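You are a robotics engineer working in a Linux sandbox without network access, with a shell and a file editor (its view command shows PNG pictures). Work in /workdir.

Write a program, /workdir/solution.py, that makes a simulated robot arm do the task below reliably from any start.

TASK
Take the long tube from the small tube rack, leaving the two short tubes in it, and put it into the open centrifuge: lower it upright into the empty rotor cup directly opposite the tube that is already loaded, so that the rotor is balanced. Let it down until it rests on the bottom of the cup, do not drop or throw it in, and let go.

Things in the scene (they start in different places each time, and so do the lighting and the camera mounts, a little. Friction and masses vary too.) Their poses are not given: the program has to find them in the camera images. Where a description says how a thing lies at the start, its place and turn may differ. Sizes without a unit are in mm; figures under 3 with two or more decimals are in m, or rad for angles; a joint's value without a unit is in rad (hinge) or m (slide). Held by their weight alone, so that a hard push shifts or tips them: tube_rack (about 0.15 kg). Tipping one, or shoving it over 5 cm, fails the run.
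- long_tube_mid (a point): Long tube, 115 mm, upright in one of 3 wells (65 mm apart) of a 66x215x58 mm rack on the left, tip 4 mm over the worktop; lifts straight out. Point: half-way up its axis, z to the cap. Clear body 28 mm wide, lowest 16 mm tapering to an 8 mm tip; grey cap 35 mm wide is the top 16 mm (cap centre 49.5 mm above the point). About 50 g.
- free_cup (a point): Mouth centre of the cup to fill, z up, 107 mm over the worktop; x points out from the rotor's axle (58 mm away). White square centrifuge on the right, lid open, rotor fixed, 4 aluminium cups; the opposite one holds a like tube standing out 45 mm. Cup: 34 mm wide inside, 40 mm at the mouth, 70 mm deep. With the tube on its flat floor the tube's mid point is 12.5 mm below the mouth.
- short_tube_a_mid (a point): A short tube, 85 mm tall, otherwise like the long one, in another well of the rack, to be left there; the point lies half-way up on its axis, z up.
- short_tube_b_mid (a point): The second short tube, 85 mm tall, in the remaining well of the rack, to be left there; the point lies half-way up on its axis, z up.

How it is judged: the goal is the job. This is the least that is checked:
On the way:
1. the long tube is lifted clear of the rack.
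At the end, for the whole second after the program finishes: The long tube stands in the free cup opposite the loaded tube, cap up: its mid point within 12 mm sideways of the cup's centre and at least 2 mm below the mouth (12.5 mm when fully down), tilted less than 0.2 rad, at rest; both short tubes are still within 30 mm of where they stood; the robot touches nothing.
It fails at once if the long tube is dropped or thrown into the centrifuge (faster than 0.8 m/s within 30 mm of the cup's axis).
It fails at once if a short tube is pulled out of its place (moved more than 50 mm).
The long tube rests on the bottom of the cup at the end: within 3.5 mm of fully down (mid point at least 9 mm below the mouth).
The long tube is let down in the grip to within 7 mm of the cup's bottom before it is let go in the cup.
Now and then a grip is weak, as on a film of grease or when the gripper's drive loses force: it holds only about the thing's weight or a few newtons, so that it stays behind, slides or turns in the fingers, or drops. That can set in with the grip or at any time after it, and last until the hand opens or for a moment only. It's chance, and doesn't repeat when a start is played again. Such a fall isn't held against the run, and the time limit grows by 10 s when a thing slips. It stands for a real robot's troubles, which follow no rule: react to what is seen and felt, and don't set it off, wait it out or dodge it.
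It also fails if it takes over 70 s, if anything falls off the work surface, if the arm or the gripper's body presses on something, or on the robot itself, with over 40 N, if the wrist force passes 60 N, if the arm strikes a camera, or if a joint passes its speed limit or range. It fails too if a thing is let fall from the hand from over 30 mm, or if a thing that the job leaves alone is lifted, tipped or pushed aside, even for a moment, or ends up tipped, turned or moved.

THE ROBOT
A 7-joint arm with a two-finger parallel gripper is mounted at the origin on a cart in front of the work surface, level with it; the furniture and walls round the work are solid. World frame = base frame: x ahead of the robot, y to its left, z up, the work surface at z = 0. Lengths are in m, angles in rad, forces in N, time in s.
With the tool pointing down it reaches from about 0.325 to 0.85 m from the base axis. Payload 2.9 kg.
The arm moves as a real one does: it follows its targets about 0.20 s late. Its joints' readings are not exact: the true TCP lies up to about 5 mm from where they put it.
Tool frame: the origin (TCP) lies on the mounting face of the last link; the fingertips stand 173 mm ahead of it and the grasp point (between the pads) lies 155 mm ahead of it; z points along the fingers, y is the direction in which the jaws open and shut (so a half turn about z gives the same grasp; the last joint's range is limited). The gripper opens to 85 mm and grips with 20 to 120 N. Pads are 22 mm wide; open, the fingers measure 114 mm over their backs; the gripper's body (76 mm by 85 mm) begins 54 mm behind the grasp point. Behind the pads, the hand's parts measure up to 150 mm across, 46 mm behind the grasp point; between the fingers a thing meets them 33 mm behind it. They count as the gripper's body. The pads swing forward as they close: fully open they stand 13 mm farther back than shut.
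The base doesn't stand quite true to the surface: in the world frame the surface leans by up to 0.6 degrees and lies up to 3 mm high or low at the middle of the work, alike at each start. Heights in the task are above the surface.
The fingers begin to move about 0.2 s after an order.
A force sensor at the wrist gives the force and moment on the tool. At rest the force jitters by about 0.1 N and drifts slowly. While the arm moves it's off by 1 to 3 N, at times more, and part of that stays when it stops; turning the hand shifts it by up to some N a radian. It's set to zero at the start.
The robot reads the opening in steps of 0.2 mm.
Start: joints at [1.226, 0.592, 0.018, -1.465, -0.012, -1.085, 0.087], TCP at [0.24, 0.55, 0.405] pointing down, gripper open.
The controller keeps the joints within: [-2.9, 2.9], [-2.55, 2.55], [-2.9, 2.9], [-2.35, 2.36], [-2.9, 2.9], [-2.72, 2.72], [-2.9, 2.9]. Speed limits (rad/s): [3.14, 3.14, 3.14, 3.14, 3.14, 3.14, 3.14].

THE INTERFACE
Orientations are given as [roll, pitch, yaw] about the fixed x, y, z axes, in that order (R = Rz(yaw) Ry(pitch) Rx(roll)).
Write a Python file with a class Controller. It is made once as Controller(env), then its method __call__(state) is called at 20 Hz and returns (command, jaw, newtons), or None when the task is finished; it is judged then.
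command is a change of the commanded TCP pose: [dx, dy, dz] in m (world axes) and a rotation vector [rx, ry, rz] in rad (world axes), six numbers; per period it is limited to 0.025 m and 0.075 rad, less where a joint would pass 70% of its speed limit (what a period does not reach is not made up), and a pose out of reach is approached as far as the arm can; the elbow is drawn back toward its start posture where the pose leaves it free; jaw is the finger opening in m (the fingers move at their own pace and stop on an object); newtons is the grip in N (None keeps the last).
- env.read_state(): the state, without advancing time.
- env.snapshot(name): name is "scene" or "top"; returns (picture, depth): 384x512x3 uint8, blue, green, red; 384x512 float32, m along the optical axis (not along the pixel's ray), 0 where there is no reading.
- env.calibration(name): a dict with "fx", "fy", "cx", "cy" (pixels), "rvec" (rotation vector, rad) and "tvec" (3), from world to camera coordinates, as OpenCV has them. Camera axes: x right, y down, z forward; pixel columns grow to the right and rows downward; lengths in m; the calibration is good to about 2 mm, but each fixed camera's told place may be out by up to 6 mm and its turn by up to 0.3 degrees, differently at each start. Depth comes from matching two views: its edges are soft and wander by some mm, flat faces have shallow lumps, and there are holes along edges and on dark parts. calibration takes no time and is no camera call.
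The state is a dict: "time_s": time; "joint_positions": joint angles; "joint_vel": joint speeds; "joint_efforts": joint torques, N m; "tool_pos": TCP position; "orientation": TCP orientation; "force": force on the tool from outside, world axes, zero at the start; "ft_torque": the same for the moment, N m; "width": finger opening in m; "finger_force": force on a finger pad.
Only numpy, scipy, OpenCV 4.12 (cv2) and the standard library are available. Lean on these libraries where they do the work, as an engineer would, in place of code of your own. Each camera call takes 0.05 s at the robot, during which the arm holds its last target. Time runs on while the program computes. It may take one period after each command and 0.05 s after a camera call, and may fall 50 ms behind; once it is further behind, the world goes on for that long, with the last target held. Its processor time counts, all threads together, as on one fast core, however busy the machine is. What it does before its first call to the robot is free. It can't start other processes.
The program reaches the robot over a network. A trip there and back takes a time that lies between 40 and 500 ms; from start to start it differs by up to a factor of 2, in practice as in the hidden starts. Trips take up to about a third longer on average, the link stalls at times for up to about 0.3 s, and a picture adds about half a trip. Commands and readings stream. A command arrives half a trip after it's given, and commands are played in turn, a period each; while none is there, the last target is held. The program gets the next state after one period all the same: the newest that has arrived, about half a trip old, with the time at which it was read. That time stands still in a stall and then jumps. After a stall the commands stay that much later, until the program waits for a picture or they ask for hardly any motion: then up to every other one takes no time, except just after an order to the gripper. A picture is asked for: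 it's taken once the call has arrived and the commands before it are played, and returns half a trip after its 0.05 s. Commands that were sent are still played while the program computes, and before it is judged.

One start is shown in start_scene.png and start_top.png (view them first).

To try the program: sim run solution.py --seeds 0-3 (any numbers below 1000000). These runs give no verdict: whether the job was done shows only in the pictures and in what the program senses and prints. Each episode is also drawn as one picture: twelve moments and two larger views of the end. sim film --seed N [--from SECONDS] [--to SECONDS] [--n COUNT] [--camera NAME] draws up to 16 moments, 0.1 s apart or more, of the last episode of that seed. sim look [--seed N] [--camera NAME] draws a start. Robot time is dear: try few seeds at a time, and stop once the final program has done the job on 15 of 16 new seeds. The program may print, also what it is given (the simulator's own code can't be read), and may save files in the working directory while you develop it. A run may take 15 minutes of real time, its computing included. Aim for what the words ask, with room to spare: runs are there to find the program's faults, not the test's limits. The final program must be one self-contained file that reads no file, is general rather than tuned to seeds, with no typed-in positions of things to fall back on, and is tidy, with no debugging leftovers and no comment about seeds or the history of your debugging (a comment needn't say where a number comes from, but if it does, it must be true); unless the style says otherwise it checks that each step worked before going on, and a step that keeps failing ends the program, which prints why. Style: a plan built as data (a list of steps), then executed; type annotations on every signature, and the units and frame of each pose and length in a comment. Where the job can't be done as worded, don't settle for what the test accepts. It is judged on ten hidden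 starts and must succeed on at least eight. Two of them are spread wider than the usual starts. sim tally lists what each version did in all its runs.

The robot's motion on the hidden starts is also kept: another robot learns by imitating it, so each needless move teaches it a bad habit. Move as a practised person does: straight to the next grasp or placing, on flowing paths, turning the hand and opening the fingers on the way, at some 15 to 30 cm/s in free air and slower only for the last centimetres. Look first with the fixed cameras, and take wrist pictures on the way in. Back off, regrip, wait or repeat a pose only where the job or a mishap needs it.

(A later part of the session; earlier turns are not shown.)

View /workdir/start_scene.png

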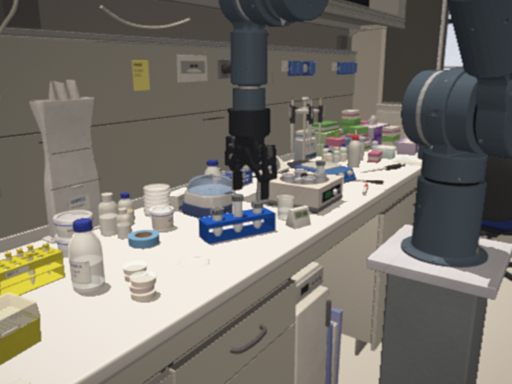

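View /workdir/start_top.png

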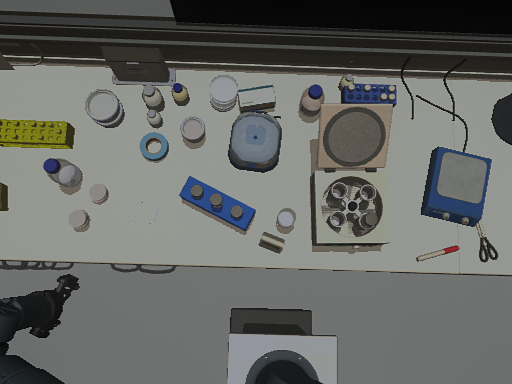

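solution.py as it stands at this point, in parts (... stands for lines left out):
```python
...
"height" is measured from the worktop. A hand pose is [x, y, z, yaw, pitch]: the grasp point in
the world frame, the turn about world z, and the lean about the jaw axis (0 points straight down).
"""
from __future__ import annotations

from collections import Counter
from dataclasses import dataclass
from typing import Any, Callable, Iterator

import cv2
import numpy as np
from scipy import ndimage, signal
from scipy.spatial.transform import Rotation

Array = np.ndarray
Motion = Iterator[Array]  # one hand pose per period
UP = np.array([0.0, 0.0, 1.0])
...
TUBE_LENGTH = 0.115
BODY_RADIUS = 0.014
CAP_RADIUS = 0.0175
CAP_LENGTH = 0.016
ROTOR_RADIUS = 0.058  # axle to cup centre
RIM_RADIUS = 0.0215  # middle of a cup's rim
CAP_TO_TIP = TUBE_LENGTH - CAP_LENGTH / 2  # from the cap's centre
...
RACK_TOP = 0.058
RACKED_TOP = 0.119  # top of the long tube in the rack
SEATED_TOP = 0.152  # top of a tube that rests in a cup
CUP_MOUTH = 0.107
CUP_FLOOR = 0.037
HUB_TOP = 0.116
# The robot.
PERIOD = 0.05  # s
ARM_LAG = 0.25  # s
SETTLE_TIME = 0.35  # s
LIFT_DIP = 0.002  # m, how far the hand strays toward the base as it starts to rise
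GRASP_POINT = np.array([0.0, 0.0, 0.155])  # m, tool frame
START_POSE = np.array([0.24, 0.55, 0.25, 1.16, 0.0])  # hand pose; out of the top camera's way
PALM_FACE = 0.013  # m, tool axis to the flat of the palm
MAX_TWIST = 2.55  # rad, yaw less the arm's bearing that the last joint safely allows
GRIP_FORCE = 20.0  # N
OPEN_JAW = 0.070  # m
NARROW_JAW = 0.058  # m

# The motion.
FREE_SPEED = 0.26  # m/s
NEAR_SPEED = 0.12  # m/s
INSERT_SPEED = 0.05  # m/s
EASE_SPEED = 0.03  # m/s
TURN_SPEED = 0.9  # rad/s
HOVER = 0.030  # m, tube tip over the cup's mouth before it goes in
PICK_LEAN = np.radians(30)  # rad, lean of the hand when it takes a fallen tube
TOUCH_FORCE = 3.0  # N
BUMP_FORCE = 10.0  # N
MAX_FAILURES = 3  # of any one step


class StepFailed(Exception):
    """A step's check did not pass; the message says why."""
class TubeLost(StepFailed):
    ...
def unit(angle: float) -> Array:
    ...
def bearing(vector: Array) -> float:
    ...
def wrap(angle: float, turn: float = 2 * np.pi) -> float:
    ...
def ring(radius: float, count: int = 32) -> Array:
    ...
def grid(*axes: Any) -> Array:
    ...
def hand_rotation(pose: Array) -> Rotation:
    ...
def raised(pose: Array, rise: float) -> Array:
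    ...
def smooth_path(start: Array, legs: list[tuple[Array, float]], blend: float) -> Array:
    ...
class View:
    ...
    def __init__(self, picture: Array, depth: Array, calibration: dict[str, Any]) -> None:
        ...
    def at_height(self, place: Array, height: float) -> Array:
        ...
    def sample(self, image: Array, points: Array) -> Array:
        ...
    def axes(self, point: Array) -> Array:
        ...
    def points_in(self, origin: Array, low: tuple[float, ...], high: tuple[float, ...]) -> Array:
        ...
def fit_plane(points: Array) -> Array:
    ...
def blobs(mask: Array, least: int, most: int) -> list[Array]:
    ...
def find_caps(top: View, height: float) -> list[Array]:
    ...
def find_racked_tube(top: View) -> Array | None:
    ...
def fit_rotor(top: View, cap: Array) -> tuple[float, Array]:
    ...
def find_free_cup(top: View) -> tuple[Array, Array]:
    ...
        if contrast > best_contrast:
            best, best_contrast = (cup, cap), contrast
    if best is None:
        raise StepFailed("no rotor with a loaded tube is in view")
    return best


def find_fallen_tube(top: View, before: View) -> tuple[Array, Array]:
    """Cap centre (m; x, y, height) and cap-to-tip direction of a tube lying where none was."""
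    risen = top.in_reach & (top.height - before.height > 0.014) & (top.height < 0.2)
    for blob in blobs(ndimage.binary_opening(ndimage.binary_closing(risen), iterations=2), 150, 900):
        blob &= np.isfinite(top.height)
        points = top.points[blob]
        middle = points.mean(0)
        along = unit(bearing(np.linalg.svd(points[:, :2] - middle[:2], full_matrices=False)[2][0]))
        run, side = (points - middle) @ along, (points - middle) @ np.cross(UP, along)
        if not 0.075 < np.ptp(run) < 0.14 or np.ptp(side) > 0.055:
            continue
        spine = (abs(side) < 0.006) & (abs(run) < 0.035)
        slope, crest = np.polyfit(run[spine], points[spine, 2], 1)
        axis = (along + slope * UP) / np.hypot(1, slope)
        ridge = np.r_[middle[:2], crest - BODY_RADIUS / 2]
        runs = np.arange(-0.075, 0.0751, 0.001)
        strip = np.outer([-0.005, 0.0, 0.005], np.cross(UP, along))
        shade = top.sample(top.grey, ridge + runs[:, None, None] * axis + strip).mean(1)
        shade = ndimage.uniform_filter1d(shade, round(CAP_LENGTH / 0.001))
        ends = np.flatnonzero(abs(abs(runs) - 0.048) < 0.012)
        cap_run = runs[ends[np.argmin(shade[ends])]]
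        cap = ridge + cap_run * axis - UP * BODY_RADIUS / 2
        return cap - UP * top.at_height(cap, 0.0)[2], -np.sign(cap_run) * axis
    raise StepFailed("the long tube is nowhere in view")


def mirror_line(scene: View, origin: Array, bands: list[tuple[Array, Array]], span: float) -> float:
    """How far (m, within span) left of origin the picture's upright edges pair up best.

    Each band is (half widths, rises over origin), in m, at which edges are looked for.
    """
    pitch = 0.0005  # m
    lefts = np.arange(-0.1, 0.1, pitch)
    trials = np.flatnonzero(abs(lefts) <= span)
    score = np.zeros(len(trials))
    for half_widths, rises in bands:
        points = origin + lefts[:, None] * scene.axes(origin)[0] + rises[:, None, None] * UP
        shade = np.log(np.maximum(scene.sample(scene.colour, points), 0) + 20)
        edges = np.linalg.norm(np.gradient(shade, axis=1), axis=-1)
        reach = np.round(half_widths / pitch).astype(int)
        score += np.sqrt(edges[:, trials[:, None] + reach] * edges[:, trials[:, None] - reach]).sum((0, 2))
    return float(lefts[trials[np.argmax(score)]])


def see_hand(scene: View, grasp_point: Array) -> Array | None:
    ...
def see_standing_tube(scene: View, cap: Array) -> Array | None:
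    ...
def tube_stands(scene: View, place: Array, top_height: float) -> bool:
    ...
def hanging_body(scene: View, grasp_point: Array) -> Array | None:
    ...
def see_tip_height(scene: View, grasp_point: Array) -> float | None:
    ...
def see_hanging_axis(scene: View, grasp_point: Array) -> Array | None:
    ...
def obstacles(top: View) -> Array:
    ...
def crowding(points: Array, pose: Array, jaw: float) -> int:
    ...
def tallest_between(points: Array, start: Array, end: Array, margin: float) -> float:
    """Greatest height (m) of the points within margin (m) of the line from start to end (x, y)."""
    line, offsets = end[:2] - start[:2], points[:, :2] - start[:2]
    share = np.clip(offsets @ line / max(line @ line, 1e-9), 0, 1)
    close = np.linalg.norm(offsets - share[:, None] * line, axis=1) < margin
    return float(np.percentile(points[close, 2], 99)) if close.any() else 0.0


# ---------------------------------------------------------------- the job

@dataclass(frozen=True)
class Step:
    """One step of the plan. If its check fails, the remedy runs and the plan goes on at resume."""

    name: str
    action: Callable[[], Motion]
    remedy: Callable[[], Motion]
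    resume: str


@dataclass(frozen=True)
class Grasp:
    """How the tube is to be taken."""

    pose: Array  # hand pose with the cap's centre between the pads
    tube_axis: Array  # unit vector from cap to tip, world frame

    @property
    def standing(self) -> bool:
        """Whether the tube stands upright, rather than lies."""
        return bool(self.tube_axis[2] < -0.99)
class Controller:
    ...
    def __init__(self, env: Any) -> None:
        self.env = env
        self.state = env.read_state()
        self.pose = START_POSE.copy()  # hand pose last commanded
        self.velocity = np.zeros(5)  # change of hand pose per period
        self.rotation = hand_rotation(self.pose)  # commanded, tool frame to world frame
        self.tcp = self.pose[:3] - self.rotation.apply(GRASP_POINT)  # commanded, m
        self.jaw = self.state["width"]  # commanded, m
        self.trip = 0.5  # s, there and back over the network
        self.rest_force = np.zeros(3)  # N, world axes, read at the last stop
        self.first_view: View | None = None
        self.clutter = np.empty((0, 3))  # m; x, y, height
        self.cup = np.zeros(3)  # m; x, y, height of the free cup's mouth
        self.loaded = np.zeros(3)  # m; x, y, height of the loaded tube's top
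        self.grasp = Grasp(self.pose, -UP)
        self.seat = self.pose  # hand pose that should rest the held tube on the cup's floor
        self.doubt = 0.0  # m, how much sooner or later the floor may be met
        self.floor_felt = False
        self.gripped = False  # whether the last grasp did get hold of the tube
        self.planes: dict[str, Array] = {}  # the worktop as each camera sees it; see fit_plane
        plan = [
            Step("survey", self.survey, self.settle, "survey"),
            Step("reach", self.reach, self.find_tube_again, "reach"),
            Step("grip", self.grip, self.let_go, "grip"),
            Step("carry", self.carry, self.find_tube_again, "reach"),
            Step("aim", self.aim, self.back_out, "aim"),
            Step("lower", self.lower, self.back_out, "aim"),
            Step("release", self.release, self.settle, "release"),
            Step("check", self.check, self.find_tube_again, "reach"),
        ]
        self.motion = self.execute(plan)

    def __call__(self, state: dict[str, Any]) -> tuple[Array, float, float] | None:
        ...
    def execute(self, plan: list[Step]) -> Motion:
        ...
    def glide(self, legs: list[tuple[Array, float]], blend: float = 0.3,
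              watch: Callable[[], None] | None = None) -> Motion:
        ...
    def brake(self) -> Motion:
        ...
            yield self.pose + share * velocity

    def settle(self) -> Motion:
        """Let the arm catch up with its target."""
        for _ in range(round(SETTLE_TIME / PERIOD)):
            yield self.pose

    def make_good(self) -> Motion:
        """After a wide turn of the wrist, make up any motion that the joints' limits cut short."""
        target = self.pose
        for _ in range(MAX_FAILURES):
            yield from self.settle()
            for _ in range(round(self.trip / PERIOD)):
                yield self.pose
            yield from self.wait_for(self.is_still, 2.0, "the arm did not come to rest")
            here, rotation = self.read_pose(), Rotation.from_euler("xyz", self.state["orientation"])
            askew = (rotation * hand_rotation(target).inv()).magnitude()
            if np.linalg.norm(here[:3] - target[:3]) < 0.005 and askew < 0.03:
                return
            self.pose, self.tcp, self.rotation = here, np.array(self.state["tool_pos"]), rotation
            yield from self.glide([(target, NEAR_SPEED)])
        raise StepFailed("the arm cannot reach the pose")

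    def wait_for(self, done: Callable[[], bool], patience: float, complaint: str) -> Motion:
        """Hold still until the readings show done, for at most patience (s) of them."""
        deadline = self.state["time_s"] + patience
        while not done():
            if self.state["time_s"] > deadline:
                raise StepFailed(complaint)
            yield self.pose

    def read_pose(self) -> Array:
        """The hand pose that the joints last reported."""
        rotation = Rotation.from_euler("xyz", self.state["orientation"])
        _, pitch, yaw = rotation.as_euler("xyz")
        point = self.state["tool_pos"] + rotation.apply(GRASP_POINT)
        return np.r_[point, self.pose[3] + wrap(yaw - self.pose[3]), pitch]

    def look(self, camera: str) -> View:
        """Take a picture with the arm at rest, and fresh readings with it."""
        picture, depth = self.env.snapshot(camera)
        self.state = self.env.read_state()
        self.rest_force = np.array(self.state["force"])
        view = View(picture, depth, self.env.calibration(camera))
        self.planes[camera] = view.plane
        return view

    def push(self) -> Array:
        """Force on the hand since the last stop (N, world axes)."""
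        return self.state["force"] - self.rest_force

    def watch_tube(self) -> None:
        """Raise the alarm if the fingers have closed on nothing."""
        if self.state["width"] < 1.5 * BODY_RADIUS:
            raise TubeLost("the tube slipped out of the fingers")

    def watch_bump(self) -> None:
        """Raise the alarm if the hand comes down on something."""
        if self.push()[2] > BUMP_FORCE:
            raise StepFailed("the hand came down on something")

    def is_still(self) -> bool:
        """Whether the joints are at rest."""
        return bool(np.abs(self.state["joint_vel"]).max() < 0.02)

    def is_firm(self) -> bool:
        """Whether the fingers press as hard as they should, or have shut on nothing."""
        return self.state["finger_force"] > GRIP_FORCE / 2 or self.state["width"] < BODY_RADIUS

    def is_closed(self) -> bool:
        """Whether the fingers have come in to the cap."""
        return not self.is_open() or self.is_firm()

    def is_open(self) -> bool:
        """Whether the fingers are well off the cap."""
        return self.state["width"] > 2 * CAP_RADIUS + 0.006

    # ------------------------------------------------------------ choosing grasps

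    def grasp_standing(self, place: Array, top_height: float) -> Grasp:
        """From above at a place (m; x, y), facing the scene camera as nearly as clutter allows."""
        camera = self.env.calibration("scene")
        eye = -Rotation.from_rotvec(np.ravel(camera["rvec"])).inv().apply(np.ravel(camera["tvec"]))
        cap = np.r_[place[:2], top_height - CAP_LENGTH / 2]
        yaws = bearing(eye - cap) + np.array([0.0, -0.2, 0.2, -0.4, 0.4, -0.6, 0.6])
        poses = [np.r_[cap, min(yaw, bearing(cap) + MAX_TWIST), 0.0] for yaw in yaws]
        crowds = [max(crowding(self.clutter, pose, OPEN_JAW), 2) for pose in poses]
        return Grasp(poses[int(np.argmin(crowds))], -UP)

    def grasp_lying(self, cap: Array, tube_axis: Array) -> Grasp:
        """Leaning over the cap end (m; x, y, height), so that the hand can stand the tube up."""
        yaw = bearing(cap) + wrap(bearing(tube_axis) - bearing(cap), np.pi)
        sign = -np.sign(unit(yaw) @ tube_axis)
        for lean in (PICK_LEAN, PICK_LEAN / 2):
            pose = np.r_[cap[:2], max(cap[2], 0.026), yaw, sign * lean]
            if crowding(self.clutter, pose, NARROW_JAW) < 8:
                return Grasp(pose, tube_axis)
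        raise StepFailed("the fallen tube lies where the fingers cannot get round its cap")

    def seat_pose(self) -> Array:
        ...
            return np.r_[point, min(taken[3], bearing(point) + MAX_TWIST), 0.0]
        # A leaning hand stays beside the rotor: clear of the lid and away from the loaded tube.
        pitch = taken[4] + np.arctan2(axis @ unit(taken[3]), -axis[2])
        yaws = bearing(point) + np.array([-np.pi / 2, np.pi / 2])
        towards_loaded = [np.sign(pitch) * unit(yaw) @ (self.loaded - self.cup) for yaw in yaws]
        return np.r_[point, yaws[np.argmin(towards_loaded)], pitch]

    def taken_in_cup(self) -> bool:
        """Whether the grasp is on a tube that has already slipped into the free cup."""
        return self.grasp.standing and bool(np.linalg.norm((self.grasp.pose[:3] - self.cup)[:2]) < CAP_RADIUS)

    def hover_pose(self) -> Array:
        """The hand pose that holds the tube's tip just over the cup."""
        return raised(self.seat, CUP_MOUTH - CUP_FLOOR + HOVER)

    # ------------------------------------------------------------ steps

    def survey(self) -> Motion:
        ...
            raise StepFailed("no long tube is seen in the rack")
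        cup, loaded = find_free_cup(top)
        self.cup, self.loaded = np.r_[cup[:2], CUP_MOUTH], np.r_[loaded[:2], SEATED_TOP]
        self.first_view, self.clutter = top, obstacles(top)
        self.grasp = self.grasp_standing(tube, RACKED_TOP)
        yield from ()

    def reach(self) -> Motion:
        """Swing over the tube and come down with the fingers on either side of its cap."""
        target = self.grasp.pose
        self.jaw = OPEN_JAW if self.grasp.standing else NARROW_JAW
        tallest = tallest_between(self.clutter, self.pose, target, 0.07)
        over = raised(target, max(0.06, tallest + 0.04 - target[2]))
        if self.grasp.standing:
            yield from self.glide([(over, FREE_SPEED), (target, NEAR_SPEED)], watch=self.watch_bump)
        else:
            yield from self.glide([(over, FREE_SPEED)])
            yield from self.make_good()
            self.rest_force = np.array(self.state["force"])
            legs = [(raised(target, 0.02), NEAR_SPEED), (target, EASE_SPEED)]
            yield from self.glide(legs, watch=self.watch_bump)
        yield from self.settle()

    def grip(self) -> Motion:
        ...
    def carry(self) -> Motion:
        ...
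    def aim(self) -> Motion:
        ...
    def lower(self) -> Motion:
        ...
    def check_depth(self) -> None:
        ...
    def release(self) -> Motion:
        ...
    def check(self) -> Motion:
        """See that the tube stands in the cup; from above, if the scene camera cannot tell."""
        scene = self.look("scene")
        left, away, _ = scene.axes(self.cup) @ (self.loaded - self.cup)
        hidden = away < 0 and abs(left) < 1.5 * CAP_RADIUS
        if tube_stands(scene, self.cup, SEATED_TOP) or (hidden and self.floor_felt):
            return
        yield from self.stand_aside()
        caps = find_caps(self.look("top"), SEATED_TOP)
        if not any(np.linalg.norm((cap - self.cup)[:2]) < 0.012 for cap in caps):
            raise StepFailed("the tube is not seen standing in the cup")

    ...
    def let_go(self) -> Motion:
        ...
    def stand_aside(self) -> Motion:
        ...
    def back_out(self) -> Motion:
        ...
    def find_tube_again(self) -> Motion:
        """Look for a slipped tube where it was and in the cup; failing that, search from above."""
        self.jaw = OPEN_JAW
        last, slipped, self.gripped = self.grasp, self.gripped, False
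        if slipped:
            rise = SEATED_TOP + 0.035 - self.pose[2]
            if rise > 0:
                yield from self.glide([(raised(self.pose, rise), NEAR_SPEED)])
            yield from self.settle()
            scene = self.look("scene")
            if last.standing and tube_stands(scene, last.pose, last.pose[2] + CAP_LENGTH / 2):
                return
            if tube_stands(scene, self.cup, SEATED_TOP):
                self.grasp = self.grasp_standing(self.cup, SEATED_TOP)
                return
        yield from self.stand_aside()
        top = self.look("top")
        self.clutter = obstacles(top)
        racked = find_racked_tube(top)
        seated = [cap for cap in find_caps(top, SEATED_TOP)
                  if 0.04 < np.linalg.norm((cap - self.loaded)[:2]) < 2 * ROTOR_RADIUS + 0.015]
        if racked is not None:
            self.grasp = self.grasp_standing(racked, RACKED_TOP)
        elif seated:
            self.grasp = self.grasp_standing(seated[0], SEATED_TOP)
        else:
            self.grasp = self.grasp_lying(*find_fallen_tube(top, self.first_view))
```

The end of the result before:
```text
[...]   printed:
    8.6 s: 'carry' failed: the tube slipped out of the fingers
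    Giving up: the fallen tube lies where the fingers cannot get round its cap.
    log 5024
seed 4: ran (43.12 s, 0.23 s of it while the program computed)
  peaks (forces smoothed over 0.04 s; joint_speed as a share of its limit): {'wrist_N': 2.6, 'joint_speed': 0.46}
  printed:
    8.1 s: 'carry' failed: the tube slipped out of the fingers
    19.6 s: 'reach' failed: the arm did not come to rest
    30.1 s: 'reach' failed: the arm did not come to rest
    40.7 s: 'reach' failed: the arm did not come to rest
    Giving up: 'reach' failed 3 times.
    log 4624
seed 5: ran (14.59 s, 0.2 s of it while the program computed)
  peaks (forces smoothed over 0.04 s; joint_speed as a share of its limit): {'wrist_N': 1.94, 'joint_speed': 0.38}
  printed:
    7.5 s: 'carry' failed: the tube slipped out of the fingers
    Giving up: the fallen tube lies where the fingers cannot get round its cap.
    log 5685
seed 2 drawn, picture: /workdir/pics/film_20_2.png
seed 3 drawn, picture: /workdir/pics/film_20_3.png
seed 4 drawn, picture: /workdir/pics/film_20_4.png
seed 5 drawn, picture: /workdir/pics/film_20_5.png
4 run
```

```bash
cd /workdir; cat > an6.py <<'E'
from solution import *
import pickle,sys
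np.set_printoptions(precision=3,suppress=True,linewidth=220)
cols=[]
for f in sys.argv[1:]:
    d=pickle.load(open(f'logs/r{f}.pkl','rb'))
    T=[p for p in d['pics'] if p[1]=='top'];a=View(*T[0][2],T[0][3]);b=View(*T[1][2],T[1][3])
    try:
        cap,ax=find_fallen_tube(b,a);print(f,cap,ax)
    except Exception as e: print(e);cap=np.array([.5,.1,.02]);ax=UP
    c=b.at_height(cap,cap[2]+.01)
    P=c+grid(np.linspace(.15,-.15,400),np.linspace(.15,-.15,400),[0.]).reshape(400,400,3)
    im=b.sample(T[1][2][0],P);h=b.sample(cv2.applyColorMap(np.clip(np.nan_to_num(b.height)/.12*255,0,255).astype('u1'),cv2.COLORMAP_TURBO),P)
    for x in(im,h):
        cv2.circle(x,(200,200),3,(0,0,255),-1);cv2.circle(x,tuple((200-ax[[1,0]]*.107/.3*400).astype(int).tolist()),3,(0,255,0),-1)
    cols.append(np.vstack([im,h]))
    R=[l for l in d['log'] if l[0]=='reach'];print(R[-1][3],R[-1][1]['joint_positions'],[np.abs(l[1]['joint_vel']).max().round(3) for l in R[-40::4]],R[-1][1]['joint_vel'],R[-1][1]['tool_pos']-R[-1][2])
cv2.imwrite('a.png',np.hstack(cols))
E
python3 an6.py 5376 5024 4624 5685
```

View /workdir/a.png

```text
5376 [0.539 0.144 0.014] [-0.874  0.485 -0.005]
[ 0.539  0.145  0.132 -0.51   0.262] [ 0.205  0.778  0.054 -1.47   0.159 -1.092  0.67 ] [np.float64(0.066), np.float64(0.057), np.float64(0.054), np.float64(0.049), np.float64(0.052), np.float64(0.042), np.float64(0.04), np.float64(0.037), np.float64(0.034), np.float64(0.031)] [-0.017 -0.008  0.03  -0.012 -0.022  0.005  0.018] [ 0. -0. -0.]
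5024 [ 0.549 -0.12   0.012] [-0.531  0.847  0.017]
[0.4   0.187 0.111 2.115 0.   ] [ 0.551  0.543 -0.014 -2.045  0.014 -0.555 -1.585] [np.float64(0.688), np.float64(0.907), np.float64(0.993), np.float64(1.051), np.float64(1.086), np.float64(1.123), np.float64(1.128), np.float64(0.814), np.float64(0.385), np.float64(0.307)] [-0.001  0.186 -0.052 -0.021  0.057  0.181 -0.058] [ 0.001 -0.     0.009]
4624 [0.534 0.093 0.013] [-0.194  0.98   0.05 ]
[ 0.535  0.093  0.133 -1.377  0.524] [-0.134  0.735  0.103 -1.605  0.524 -1.009  0.996] [np.float64(0.104), np.float64(0.097), np.float64(0.087), np.float64(0.08), np.float64(0.075), np.float64(0.069), np.float64(0.064), np.float64(0.06), np.float64(0.054), np.float64(0.05)] [-0.03  -0.012  0.048 -0.018 -0.031  0.017  0.025] [ 0. -0. -0.]
5685 [0.525 0.021 0.018] [-0.387  0.922 -0.013]
[0.429 0.289 0.111 2.175 0.   ] [ 0.639  0.63   0.057 -1.86  -0.06  -0.656 -1.442] [np.float64(0.337), np.float64(0.923), np.float64(1.114), np.float64(1.175), np.float64(1.155), np.float64(1.184), np.float64(1.053), np.float64(0.516), np.float64(0.288), np.float64(0.207)] [ 0.058  0.093 -0.055  0.005  0.047  0.095 -0.043] [ 0.002 -0.002  0.004]
```

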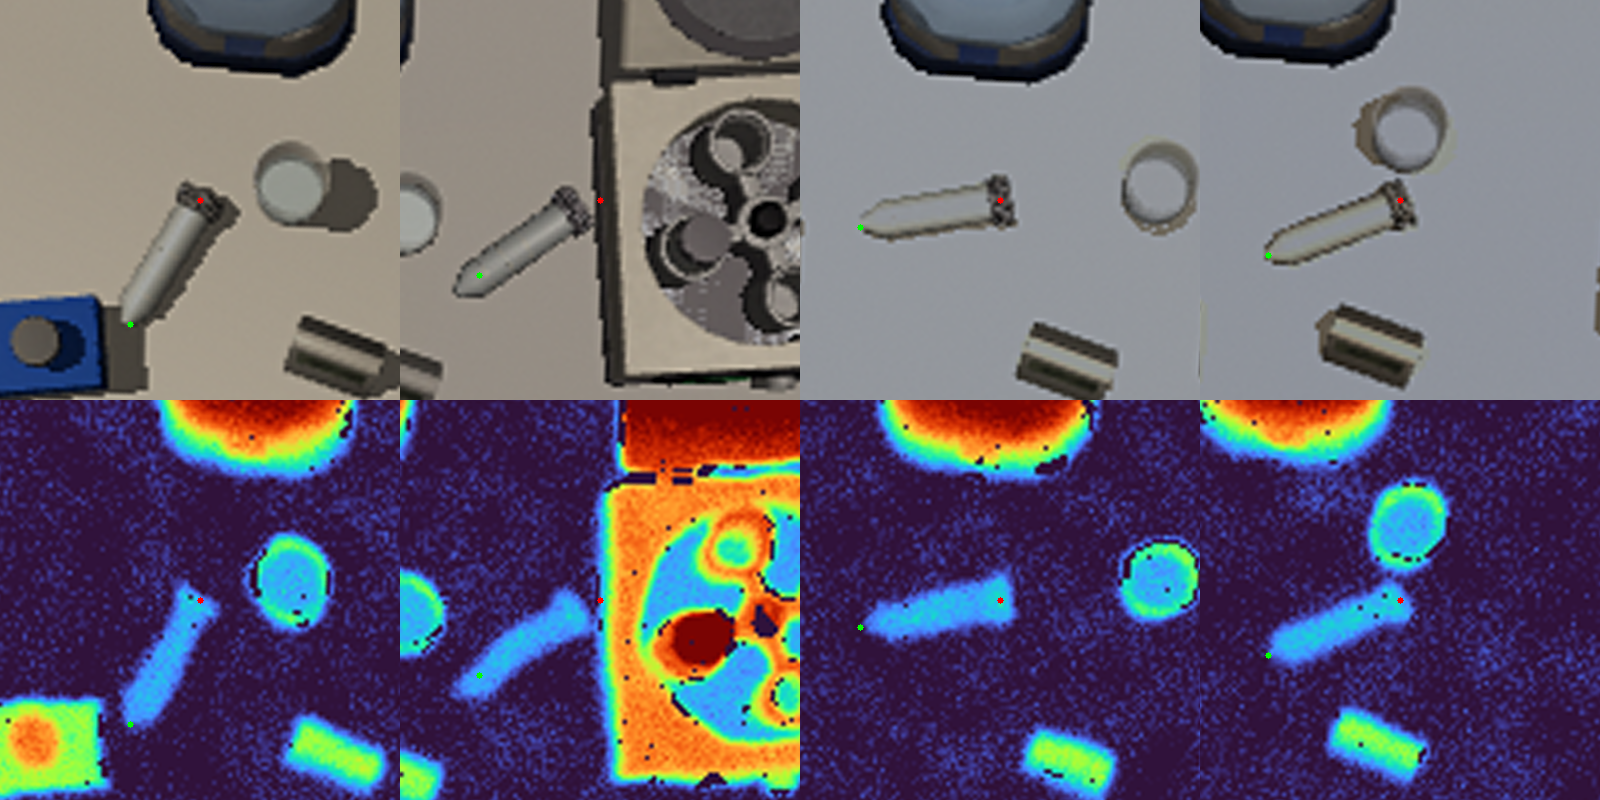

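```bash
cd /workdir; python3 - <<'E'
s=open('solution.py').read()
def rep(a,b):
    global s
    assert s.count(a)==1,(s.count(a),a)
    s=s.replace(a,b)
def between(a,b,new):
    global s
    i=s.index(a);j=s.index(b,i) if b else len(s);s=s[:i]+new+s[j:]
between('def find_fallen_tube','def mirror_line','''def fit_lying_tube(top: View, middle: Array, axis: Array) -> tuple[float, Array, Array]:
    """Fit a tube's outline about a rough middle (m) and cap-to-tip axis: score, cap centre, axis."""
    # Rows are a point on the outline and its normal, as (run from the cap's centre, side), m.
    half = [(run, BODY_RADIUS, 0, 1) for run in np.linspace(0.013, 0.088, 10)]
    half += [(run, CAP_RADIUS, 0, 1) for run in (-0.005, 0.0, 0.005)]
    half += [(0.091 + 0.016 * share, BODY_RADIUS - 0.01 * share, 0.53, 0.85) for share in (0.25, 0.5, 0.75)]
    half += [(run, side, 1, 0) for run in (-CAP_LENGTH / 2, CAP_LENGTH / 2) for side in (0.003, 0.009)]
    outline = np.vstack([half, np.multiply(half, [1, -1, 1, -1])])
    probes = np.array([outline[:, :2] + shift * outline[:, 2:] for shift in (-0.0018, 0.0018)])
    probes[..., 0] -= CAP_TO_TIP / 2
    fits = []
    for turn in np.linspace(-0.15, 0.15, 11):
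        along = Rotation.from_rotvec(turn * UP).apply(axis)
        frame = np.array([along, unit(bearing(along) + np.pi / 2)])
        middles = middle + grid(np.linspace(-0.015, 0.015, 16), np.linspace(-0.006, 0.006, 9)) @ frame
        shade = top.sample(top.grey, middles[:, None, None] + probes @ frame)
        scores = np.sqrt(abs(shade[:, 0] - shade[:, 1])).mean(-1)
        fits.append((float(scores.max()), middles[np.argmax(scores)] - along * CAP_TO_TIP / 2, along))
    return max(fits, key=itemgetter(0))


def find_fallen_tube(top: View, before: View) -> tuple[Array, Array]:
    """Cap centre (m; x, y, height) and cap-to-tip unit vector of a tube lying where none was."""
    risen = top.in_reach & (top.height - before.height > 0.014) & (top.height < 0.2)
    for blob in blobs(ndimage.binary_opening(ndimage.binary_closing(risen), iterations=2), 150, 900):
        points = top.points[blob & np.isfinite(top.height)]
        middle = points.mean(0)
        along = unit(bearing(np.linalg.svd(points[:, :2] - middle[:2], full_matrices=False)[2][0]))
        run, side = (points - middle) @ along, (points - middle) @ np.cross(UP, along)
        if not 0.075 < np.ptp(run) < 0.14 or np.ptp(side) > 0.055:
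            continue
        spine = (abs(side) < 0.006) & (abs(run) < 0.035)
        slope, crest = np.polyfit(run[spine], points[spine, 2], 1)
        axis = (along + slope * UP) / np.hypot(1, slope)
        middle = np.r_[middle[:2], crest - BODY_RADIUS]
        _, cap, axis = max((fit_lying_tube(top, middle, end * axis) for end in (1, -1)), key=itemgetter(0))
        return cap - UP * top.at_height(cap, 0.0)[2], axis
    raise StepFailed("the long tube is not seen standing or lying anywhere in reach")


''')
rep("from typing import","from operator import itemgetter\nfrom typing import")
rep('''# ---------------------------------------------------------------- the job
''','''def hand_over_lying(point: Array, tube_axis: Array, lean: float) -> Array:
    """Hand pose across a lying tube at a point (m; x, y, height), leaning (rad) over its cap end."""
    yaw = bearing(point) + wrap(bearing(tube_axis) - bearing(point), np.pi)
    return np.r_[point[:2], max(point[2], LOWEST_GRASP), yaw, -np.sign(unit(yaw) @ tube_axis) * lean]


def find_clear_spot(top: View, near: Array, yaw: float, tube_axis: Array) -> tuple[Array, float]:
    """The nearest roomy place to lay a tube that a hand at yaw (rad) holds along tube_axis.

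    Returns the place of its cap (m; x, y, height) and how far (rad) to turn it on the way.
    """
    points = obstacles(top)[::3]
    bare = ndimage.binary_closing(abs(top.height) < 0.014, iterations=2)
    room = (ndimage.distance_transform_edt(bare) * top.eye[2] / top.focal[0]).astype(np.float32)  # m
    spots = grid(np.arange(0.44, 0.68, 0.02), np.arange(-0.8, 0.8, 0.04))  # range (m), bearing (rad)
    caps = np.array([reach * unit(angle) + UP * CAP_RADIUS for reach, angle in spots])
    for cap in caps[np.argsort(np.linalg.norm(caps - near, axis=1))]:
        for across in sorted(bearing(cap) + np.array([-np.pi / 2, np.pi / 2]) - yaw, key=abs):
            axis = unit(bearing(tube_axis) + across)
            line = top.at_height(cap, 0.0) + np.outer([-0.02, 0.0, 0.035, 0.07, 0.09], axis)
            if top.sample(room, line).min() < 0.05:
                continue
            poses = [hand_over_lying(cap + run * axis, axis, lean)
                     for run, lean in ((-0.015, PICK_LEAN), (CAP_TO_TIP / 2, 0.0))]
            if not any(crowding(points, pose, OPEN_JAW) for pose in poses):
                return cap, across
    raise StepFailed("there is no clear place to lay the fallen tube")


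# ---------------------------------------------------------------- the job
''')
rep("TOUCH_FORCE =","LOWEST_GRASP = 0.026  # m, height of the grasp point that keeps the fingertips off the worktop\nTOUCH_FORCE =")
rep('''    pose: Array  # hand pose with the cap's centre between the pads
''','''    pose: Array  # hand pose with the cap between the pads
    cap: Array  # m; x, y, height of the cap's centre
''')
rep("Grasp(self.pose, -UP)","Grasp(self.pose, self.pose[:3], -UP)")
rep("Grasp(poses[int(np.argmin(crowds))], -UP)","Grasp(poses[int(np.argmin(crowds))], cap, -UP)")
between('    def grasp_lying(','    def taken_in_cup(','''    def grasp_lying(self, cap: Array, tube_axis: Array) -> Grasp | None:
        """Leaning over the cap (m; x, y, height), so as to stand the tube up; None if there is no room."""
        pose = hand_over_lying(cap, tube_axis, PICK_LEAN)
        wrist = pose[:3] - hand_rotation(pose).apply([0.0, 0.0, WRIST_TO_GRASP])
        if 0.35 < np.linalg.norm(wrist[:2]) < 0.75 and crowding(self.clutter, pose, NARROW_JAW) < 5:
            return Grasp(pose, cap, tube_axis)
        return None

    def seat_pose(self) -> Array:
        """The hand pose that puts the tube, as it has just been gripped, on the cup's floor."""
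        taken, axis = self.grasp.pose, self.grasp.tube_axis
        shift = self.pose[:3] - taken[:3]  # m, what the camera and the arm disagree by
        slope = np.mean(list(self.planes.values()), axis=0)[:2]
        cap = np.r_[self.cup[:2], CUP_FLOOR + CAP_TO_TIP + slope @ (self.cup - taken[:3])[:2]] + shift
        if self.grasp.standing:
            return np.r_[cap, min(taken[3], bearing(cap) + MAX_TWIST), 0.0]
        # A leaning hand stays beside the rotor: clear of the lid and away from the loaded tube.
        pitch = taken[4] + np.arctan2(axis @ unit(taken[3]), -axis[2])
        yaws = bearing(cap) + np.array([-np.pi / 2, np.pi / 2])
        towards_loaded = [np.sign(pitch) * unit(yaw) @ (self.loaded - self.cup) for yaw in yaws]
        seat = np.r_[cap, yaws[np.argmin(towards_loaded)], pitch]
        seat[:3] -= (hand_rotation(seat) * hand_rotation(taken).inv()).apply(self.grasp.cap - taken[:3])
        return seat

''')
rep("PALM_FACE =","WRIST_TO_GRASP = 0.33  # m, roughly\nPALM_FACE =")
between('    def make_good(','    def wait_for(','''    def make_good(self) -> Motion:
        """After a wide turn of the wrist, make up any motion that the joints' limits cut short."""
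        target = self.pose
        for _ in range(2):
            try:
                yield from self.wait_for(self.has_arrived, 2.0, "the arm fell short")
                return
            except StepFailed:
                self.pose, self.tcp = self.read_pose(), np.array(self.state["tool_pos"])
                self.rotation = Rotation.from_euler("xyz", self.state["orientation"])
                yield from self.glide([(target, NEAR_SPEED)])
        yield from self.wait_for(self.has_arrived, 2.0, "the arm cannot reach the pose")

''')
between('    def is_still(','    def is_firm(','''    def has_arrived(self) -> bool:
        """Whether the readings show the hand at its commanded pose."""
        askew = Rotation.from_euler("xyz", self.state["orientation"]) * self.rotation.inv()
        return bool(np.linalg.norm(self.state["tool_pos"] - self.tcp) < 0.004 and askew.magnitude() < 0.02)

''')
between('    def reach(','    def grip(','''    def reach(self) -> Motion:
        """Swing over the tube and come down with the fingers on either side of its cap."""
        if self.grasp.standing:
            self.jaw = OPEN_JAW
            legs = [(self.over(self.grasp.pose), FREE_SPEED), (self.grasp.pose, NEAR_SPEED)]
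            yield from self.glide(legs, watch=self.watch_bump)
            yield from self.settle()
        else:
            yield from self.reach_low(self.grasp.pose)

''')
rep('''    def hover_pose(''','''    def over(self, target: Array) -> Array:
        """A hand pose above a target one, high enough to get to in a straight line."""
        tallest = tallest_between(self.clutter, self.pose, target, 0.07)
        return raised(target, max(0.06, tallest + 0.04 - target[2]))

    def hover_pose(''')
between('''        yield from self.stand_aside()
        top = self.look("top")
        self.clutter''',None,'''        for _ in range(MAX_FAILURES):
            yield from self.stand_aside()
            top = self.look("top")
            self.clutter = obstacles(top)
            racked = find_racked_tube(top)
            if racked is not None:
                self.grasp = self.grasp_standing(racked, RACKED_TOP)
                return
            for cap in find_caps(top, SEATED_TOP):
                if 0.04 < np.linalg.norm((cap - self.loaded)[:2]) < 2 * ROTOR_RADIUS + 0.015:
                    self.grasp = self.grasp_standing(cap, SEATED_TOP)
                    return
            cap, axis = find_fallen_tube(top, self.first_view)
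            grasp = self.grasp_lying(cap, axis)
            if grasp is not None:
                self.grasp = grasp
                return
            yield from self.lay_in_the_open(top, cap, axis)
        raise StepFailed("the fallen tube could not be brought into the open")

    def reach_low(self, target: Array) -> Motion:
        """Bring the open fingers down round a lying tube, at a hand pose near the worktop."""
        self.jaw = NARROW_JAW
        yield from self.glide([(self.over(target), FREE_SPEED)])
        yield from self.make_good()
        self.rest_force = np.array(self.state["force"])
        yield from self.glide([(raised(target, 0.015), NEAR_SPEED), (target, EASE_SPEED)], watch=self.watch_bump)
        yield from self.settle()

    def lay_in_the_open(self, top: View, cap: Array, axis: Array) -> Motion:
        """Take a lying tube whose cap (m; x, y, height) is hemmed in by its body, and lay it in the clear."""
        print("There is no room to take the fallen tube by its cap; moving it first.")
        for run in (0.05, 0.06, 0.04, 0.07, 0.03, 0.08, 0.02):  # m from the cap's centre
            pick = hand_over_lying(cap + run * axis, axis, 0.0)
            if crowding(self.clutter, pick, NARROW_JAW) < 5:
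                break
        else:
            raise StepFailed("the fallen tube lies where the fingers cannot get round it")
        spot, turn = find_clear_spot(top, cap, pick[3], axis)
        along = unit(bearing(axis) + turn)
        level = -np.sign(axis @ unit(pick[3])) * np.arcsin(-axis[2])  # rad, pitch that lays the tube flat
        place = np.r_[(spot + run * along)[:2], pick[2] - (cap + run * axis)[2] + 0.019, pick[3] + turn, level]
        yield from self.reach_low(pick)
        self.jaw = 0.0
        yield from self.wait_for(self.is_closed, 2.5, "the fingers did not close")
        yield from self.settle()
        height = max(tallest_between(self.clutter, pick, place, 0.09) + 0.045, pick[2] + 0.03)
        yield from self.glide([(raised(pick, height - pick[2]), NEAR_SPEED),
                               (raised(place, height - place[2]), FREE_SPEED),
                               (raised(place, 0.015), NEAR_SPEED), (place, EASE_SPEED)])
        yield from self.settle()
        yield from self.let_go()
''')
rep('''    def is_open(self) -> bool:''','''    def is_open(self) -> bool:''')
open('solution.py','w').write(s)
E
python3 an6.py 5376 5024 4624 5685 | grep -v float; cat > t7.py <<'E'
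from solution import *
import pickle,sys,time
np.set_printoptions(precision=3,suppress=True,linewidth=220)
for f in sys.argv[1:]:
    d=pickle.load(open(f'logs/r{f}.pkl','rb'))
    T=[p for p in d['pics'] if p[1]=='top'];a=View(*T[0][2],T[0][3]);b=View(*T[1][2],T[1][3])
    cap,ax=find_fallen_tube(b,a);o=obstacles(b);t=time.process_time()
    print(f,crowding(o,hand_over_lying(cap,ax,PICK_LEAN),NARROW_JAW),[crowding(o,hand_over_lying(cap+r*ax,ax,0),NARROW_JAW) for r in (.03,.04,.05,.06,.07,.08)],find_clear_spot(b,cap,hand_over_lying(cap,ax,0)[3],ax),time.process_time()-t)
E
python3 t7.py 5376 5024 4624 5685
```

View /workdir/a.png

```text
5376 [0.541 0.147 0.014] [-0.859  0.511 -0.005]
5024 [ 0.542 -0.101  0.013] [-0.605  0.796  0.017]
4624 [0.531 0.092 0.013] [-0.165  0.985  0.05 ]
5685 [0.522 0.023 0.018] [-0.359  0.933 -0.013]
5376 23 [0, 0, 0, 0, 0, 0] (array([0.571, 0.241, 0.018]), np.float64(-0.633978622680301)) 0.025069768000000048
5024 801 [150, 99, 44, 9, 0, 1] (array([0.525, 0.128, 0.018]), np.float64(-0.409994597989338)) 0.033446271999999944
4624 0 [0, 0, 0, 0, 0, 0] (array([0.431, 0.162, 0.018]), np.float64(0.19442649502294906)) 0.027115781999999866
5685 99 [0, 0, 0, 0, 0, 0] (array([0.571, 0.241, 0.018]), np.float64(0.03288756932767156)) 0.03642455599999983
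```

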